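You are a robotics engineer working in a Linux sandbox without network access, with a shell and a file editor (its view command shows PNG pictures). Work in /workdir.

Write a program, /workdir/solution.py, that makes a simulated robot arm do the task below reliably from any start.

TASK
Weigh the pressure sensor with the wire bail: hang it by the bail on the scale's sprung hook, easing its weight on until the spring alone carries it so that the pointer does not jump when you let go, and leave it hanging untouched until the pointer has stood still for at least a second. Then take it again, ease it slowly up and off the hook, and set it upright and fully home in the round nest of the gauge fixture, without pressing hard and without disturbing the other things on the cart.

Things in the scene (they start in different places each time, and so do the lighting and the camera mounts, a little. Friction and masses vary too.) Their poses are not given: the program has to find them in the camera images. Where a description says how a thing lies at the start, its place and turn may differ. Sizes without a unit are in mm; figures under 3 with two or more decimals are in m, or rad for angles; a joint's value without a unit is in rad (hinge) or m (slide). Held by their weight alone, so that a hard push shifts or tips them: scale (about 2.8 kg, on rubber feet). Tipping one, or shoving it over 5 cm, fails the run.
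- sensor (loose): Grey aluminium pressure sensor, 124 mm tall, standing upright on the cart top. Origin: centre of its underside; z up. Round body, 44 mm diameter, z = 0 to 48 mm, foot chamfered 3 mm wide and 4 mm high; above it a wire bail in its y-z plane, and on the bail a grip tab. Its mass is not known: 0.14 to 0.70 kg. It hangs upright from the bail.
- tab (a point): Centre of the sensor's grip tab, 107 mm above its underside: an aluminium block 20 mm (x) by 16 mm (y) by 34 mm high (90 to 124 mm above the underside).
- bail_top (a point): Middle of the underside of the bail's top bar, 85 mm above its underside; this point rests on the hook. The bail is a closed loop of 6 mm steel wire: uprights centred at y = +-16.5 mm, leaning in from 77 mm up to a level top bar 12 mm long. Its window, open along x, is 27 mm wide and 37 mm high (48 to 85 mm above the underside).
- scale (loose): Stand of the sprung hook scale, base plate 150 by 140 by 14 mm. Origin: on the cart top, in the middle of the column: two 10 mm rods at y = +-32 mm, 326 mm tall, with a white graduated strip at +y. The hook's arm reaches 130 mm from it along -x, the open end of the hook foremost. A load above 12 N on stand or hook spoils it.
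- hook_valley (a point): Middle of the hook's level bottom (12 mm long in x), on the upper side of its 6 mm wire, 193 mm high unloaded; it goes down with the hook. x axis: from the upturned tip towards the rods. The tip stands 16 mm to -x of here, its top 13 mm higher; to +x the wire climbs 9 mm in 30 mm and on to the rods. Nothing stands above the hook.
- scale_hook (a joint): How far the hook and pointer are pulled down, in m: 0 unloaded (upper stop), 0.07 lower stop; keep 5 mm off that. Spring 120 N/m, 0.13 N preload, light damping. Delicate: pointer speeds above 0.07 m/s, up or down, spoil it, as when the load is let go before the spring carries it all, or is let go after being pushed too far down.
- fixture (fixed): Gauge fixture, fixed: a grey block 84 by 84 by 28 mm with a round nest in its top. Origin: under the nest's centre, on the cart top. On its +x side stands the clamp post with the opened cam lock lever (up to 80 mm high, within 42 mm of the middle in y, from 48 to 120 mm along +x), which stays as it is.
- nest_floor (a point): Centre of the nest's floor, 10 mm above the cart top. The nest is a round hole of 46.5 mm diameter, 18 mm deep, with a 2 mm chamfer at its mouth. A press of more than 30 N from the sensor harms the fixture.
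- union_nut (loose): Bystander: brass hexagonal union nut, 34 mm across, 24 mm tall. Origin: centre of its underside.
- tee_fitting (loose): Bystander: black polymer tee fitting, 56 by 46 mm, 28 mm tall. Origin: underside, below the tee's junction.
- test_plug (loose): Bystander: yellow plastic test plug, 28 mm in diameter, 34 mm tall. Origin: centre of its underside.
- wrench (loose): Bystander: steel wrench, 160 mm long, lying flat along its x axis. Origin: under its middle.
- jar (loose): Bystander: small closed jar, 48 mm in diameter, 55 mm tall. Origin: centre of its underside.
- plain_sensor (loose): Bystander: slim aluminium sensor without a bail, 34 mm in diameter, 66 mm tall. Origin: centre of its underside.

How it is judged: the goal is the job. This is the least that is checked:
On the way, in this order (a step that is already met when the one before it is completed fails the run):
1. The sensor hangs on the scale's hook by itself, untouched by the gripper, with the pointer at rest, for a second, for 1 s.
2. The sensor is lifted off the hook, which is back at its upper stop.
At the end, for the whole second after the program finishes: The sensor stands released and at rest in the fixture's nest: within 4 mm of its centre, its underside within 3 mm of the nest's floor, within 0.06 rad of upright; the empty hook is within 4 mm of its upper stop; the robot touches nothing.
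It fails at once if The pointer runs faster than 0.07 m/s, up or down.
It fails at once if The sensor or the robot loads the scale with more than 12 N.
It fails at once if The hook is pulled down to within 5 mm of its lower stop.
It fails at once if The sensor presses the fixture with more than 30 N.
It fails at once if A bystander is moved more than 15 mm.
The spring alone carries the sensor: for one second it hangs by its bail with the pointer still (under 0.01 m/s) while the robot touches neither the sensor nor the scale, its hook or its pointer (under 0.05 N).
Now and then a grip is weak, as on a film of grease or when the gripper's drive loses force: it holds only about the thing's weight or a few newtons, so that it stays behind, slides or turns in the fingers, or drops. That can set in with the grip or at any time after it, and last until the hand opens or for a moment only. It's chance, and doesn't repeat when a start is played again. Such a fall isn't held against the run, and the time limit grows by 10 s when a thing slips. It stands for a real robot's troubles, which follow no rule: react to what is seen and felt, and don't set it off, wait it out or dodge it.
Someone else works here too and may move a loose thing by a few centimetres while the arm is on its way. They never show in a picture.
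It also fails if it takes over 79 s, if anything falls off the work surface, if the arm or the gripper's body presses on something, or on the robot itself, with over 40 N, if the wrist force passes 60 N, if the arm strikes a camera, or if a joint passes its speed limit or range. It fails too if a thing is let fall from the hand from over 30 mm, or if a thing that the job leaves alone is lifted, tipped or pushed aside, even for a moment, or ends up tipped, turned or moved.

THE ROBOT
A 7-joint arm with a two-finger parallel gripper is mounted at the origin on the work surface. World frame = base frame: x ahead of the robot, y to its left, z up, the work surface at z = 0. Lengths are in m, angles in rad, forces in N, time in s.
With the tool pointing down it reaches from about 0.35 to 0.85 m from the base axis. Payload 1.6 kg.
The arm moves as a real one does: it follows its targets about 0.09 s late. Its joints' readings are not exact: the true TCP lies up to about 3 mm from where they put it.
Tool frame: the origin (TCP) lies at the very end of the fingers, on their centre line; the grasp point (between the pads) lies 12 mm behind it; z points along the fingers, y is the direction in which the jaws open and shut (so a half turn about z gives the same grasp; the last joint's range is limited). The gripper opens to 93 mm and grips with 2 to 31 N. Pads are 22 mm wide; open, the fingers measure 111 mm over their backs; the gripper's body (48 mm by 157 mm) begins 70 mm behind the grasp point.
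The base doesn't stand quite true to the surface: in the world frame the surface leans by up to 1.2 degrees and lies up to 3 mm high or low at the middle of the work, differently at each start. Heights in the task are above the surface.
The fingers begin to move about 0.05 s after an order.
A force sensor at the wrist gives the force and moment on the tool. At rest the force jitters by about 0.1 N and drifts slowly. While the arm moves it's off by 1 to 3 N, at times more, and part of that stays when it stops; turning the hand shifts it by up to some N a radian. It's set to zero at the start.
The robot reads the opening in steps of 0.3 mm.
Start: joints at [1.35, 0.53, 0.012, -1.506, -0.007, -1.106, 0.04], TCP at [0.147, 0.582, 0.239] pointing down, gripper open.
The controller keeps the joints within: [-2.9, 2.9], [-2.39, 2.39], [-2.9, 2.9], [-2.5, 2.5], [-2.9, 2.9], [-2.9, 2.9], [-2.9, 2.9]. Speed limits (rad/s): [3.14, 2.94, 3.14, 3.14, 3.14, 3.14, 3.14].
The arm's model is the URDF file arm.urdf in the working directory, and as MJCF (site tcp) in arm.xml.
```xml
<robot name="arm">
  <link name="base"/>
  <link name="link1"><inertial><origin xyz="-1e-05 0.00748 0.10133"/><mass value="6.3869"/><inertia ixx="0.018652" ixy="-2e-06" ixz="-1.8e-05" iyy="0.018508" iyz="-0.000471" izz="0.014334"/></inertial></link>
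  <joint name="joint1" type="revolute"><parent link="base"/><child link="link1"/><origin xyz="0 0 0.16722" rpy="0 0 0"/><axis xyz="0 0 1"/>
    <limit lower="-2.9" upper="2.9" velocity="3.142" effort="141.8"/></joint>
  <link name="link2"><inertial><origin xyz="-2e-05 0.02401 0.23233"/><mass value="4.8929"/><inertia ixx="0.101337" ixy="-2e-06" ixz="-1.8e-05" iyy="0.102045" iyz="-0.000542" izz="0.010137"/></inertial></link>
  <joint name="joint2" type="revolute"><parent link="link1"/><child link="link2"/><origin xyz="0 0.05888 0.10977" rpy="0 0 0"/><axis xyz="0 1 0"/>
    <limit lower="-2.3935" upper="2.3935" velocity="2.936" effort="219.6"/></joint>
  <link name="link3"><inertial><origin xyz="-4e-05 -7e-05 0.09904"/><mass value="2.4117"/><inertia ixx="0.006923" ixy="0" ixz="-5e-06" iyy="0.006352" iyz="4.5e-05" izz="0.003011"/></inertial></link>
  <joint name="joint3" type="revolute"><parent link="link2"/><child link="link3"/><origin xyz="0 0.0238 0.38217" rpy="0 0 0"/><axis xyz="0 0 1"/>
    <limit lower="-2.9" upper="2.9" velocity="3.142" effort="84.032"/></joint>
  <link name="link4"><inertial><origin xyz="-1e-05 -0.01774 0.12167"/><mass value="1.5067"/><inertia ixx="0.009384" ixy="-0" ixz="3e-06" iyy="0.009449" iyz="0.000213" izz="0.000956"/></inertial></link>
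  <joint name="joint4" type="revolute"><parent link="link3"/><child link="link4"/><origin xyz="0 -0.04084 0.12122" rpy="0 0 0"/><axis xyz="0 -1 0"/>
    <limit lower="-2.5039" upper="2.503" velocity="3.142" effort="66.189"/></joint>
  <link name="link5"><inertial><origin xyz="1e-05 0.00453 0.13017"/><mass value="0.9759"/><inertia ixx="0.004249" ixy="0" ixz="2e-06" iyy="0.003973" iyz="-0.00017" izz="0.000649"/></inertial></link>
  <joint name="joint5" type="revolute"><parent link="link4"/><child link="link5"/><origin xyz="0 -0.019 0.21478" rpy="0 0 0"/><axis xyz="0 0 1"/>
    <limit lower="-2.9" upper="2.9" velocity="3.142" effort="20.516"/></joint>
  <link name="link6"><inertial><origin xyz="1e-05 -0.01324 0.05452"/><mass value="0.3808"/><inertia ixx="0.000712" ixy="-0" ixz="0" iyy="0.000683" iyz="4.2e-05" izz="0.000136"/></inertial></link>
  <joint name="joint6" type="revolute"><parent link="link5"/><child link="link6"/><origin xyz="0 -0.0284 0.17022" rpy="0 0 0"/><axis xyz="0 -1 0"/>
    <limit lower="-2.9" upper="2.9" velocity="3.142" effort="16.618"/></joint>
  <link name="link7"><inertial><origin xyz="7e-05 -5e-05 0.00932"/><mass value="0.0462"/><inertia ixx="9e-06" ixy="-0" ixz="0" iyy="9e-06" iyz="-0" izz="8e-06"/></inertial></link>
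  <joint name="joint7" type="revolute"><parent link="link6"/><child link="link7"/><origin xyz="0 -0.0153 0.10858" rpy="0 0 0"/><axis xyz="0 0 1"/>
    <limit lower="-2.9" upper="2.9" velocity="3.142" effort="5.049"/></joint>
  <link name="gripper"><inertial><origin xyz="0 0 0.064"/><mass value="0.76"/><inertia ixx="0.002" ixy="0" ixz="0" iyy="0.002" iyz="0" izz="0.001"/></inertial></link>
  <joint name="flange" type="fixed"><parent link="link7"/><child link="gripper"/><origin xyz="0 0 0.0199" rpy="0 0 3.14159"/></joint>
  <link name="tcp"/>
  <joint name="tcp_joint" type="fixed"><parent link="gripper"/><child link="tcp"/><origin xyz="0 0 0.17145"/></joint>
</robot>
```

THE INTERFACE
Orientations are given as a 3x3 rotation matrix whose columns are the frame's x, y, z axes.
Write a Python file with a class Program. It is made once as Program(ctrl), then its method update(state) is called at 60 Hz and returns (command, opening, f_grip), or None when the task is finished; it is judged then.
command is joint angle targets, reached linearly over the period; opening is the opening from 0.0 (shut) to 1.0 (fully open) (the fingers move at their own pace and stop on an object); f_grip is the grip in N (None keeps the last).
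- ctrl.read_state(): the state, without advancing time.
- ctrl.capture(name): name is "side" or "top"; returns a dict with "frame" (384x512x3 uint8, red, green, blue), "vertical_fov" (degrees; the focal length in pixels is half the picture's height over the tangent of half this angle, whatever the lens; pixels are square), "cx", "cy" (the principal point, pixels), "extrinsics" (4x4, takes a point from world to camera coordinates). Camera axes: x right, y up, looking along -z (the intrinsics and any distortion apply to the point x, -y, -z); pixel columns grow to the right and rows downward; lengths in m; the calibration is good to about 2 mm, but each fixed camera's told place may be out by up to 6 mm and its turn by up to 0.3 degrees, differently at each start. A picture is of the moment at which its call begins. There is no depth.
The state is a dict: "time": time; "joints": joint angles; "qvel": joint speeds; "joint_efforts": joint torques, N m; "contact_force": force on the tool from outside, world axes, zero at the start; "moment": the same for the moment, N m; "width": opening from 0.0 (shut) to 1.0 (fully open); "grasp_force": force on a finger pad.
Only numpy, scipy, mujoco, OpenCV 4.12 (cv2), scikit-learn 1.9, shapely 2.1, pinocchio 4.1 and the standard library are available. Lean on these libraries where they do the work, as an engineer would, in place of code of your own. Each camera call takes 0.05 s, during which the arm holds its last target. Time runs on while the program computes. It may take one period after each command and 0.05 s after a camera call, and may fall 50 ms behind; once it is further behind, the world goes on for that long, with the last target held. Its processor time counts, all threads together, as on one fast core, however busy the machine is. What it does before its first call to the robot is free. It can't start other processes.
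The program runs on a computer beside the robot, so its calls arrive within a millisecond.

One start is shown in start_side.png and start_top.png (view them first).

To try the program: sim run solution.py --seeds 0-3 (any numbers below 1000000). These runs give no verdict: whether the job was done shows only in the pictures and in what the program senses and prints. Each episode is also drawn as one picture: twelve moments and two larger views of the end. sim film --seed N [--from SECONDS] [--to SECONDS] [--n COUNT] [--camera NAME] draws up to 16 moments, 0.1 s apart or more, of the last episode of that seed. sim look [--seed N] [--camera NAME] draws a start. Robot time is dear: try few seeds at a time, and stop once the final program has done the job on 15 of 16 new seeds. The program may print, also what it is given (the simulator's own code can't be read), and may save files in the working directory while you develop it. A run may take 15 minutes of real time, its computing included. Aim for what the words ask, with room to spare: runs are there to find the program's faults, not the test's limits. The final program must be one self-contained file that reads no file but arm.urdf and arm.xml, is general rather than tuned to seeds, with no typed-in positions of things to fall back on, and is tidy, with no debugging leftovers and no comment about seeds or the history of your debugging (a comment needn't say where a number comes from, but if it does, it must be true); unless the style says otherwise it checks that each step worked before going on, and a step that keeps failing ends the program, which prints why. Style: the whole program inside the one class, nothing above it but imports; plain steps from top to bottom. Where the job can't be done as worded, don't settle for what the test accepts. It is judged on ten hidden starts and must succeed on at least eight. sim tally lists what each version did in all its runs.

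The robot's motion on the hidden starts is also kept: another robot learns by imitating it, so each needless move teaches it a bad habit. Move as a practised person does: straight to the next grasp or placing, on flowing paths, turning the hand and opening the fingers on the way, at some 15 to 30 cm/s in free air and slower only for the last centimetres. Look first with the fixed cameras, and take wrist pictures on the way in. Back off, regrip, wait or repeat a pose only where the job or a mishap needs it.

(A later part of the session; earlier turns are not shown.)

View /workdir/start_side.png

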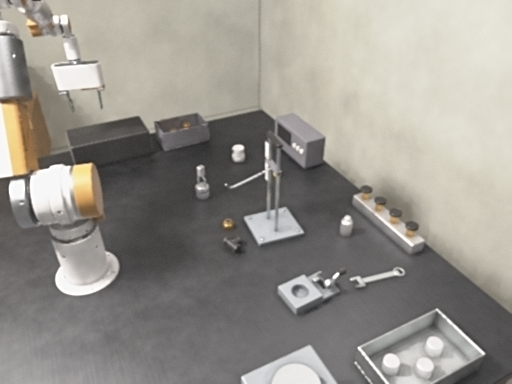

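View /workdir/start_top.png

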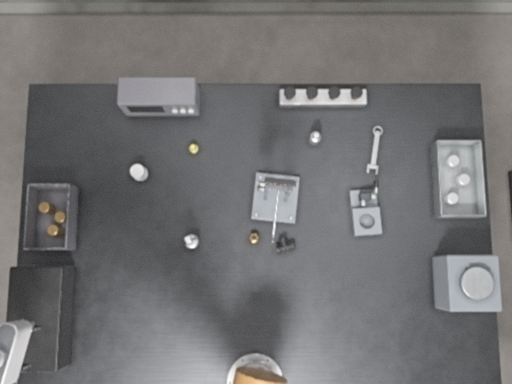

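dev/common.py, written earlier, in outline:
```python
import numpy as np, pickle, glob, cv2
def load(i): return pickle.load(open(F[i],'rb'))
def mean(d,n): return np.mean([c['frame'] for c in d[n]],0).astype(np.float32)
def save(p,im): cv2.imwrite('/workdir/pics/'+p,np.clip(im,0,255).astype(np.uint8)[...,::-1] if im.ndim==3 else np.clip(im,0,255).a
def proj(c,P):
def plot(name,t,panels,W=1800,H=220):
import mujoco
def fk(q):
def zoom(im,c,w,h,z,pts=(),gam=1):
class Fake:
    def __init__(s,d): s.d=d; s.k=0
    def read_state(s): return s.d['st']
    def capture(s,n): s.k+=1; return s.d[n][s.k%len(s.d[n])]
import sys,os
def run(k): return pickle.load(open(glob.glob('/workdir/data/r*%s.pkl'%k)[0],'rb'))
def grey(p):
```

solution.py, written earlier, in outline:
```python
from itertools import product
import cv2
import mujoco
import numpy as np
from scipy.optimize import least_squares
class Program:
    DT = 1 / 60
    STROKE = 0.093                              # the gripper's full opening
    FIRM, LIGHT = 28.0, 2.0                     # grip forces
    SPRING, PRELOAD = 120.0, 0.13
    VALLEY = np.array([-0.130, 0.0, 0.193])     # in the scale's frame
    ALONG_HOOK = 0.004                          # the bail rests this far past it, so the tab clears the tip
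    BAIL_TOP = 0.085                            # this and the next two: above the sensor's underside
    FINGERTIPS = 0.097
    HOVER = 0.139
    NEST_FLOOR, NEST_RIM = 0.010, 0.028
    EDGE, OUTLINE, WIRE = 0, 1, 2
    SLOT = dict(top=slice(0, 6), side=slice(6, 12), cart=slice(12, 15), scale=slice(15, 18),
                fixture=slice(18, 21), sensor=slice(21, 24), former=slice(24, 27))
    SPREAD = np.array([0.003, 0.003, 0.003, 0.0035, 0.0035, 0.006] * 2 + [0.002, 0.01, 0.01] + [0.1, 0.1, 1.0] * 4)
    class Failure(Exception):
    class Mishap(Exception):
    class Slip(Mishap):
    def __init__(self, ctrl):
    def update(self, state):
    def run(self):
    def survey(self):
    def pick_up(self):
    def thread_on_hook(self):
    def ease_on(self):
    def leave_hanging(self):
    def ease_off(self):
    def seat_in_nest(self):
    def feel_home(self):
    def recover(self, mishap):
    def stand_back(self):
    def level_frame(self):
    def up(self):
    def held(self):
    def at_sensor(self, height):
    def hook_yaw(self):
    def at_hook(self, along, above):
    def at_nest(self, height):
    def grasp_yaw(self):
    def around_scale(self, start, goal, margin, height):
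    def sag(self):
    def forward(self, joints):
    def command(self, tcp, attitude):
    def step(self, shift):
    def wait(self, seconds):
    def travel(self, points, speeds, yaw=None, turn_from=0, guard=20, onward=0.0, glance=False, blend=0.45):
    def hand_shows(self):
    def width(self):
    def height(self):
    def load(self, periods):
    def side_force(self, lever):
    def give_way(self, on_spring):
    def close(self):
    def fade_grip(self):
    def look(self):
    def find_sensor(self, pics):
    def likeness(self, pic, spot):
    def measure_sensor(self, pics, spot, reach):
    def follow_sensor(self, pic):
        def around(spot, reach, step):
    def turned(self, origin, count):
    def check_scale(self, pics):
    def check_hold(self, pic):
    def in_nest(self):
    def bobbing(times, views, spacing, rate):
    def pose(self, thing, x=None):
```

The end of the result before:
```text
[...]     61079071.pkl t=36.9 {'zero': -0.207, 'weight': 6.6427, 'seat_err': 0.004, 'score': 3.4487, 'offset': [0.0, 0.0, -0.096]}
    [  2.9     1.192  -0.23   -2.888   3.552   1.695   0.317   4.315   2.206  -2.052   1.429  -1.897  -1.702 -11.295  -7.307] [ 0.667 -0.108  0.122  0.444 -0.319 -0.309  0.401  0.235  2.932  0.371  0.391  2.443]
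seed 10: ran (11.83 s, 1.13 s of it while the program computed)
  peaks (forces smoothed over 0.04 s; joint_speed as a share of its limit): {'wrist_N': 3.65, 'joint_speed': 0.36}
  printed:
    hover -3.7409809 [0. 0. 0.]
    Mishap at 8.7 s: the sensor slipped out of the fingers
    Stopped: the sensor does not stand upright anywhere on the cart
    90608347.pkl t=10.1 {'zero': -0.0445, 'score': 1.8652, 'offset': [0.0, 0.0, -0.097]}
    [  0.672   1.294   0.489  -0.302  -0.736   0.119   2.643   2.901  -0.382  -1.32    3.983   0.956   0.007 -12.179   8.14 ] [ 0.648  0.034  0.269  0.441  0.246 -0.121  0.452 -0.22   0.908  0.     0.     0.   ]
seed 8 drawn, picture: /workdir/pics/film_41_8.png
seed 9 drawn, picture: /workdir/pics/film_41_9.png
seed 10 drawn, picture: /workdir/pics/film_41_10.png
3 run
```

```bash
cd /workdir/dev; python - <<'E'
from common import *
from solution import Program
P=Program(None); ims=[]
for k in ('25727420','90608347','61079071'):
    log,pics,V=run(k); i=[i for i,l in enumerate(log) if 'recover' in l['phase']][0]; t=log[i]['p']; print(t)
    L=[p for p in pics if 'recover/look' in p['phase']][:2]; P.scene=V['scene']
    ims.append(np.hstack([zoom(p['frame'],P.project(p,t*[1,1,0]+[0,0,.03]),120,80,8) for p in L]))
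save('z.png',np.vstack(ims))
E
```

View /workdir/pics/z.png

View /workdir/pics/film_41_8.png

```text
[0.483 0.041 0.225]
[ 0.467 -0.021  0.228]
[0.419 0.177 0.204]
```

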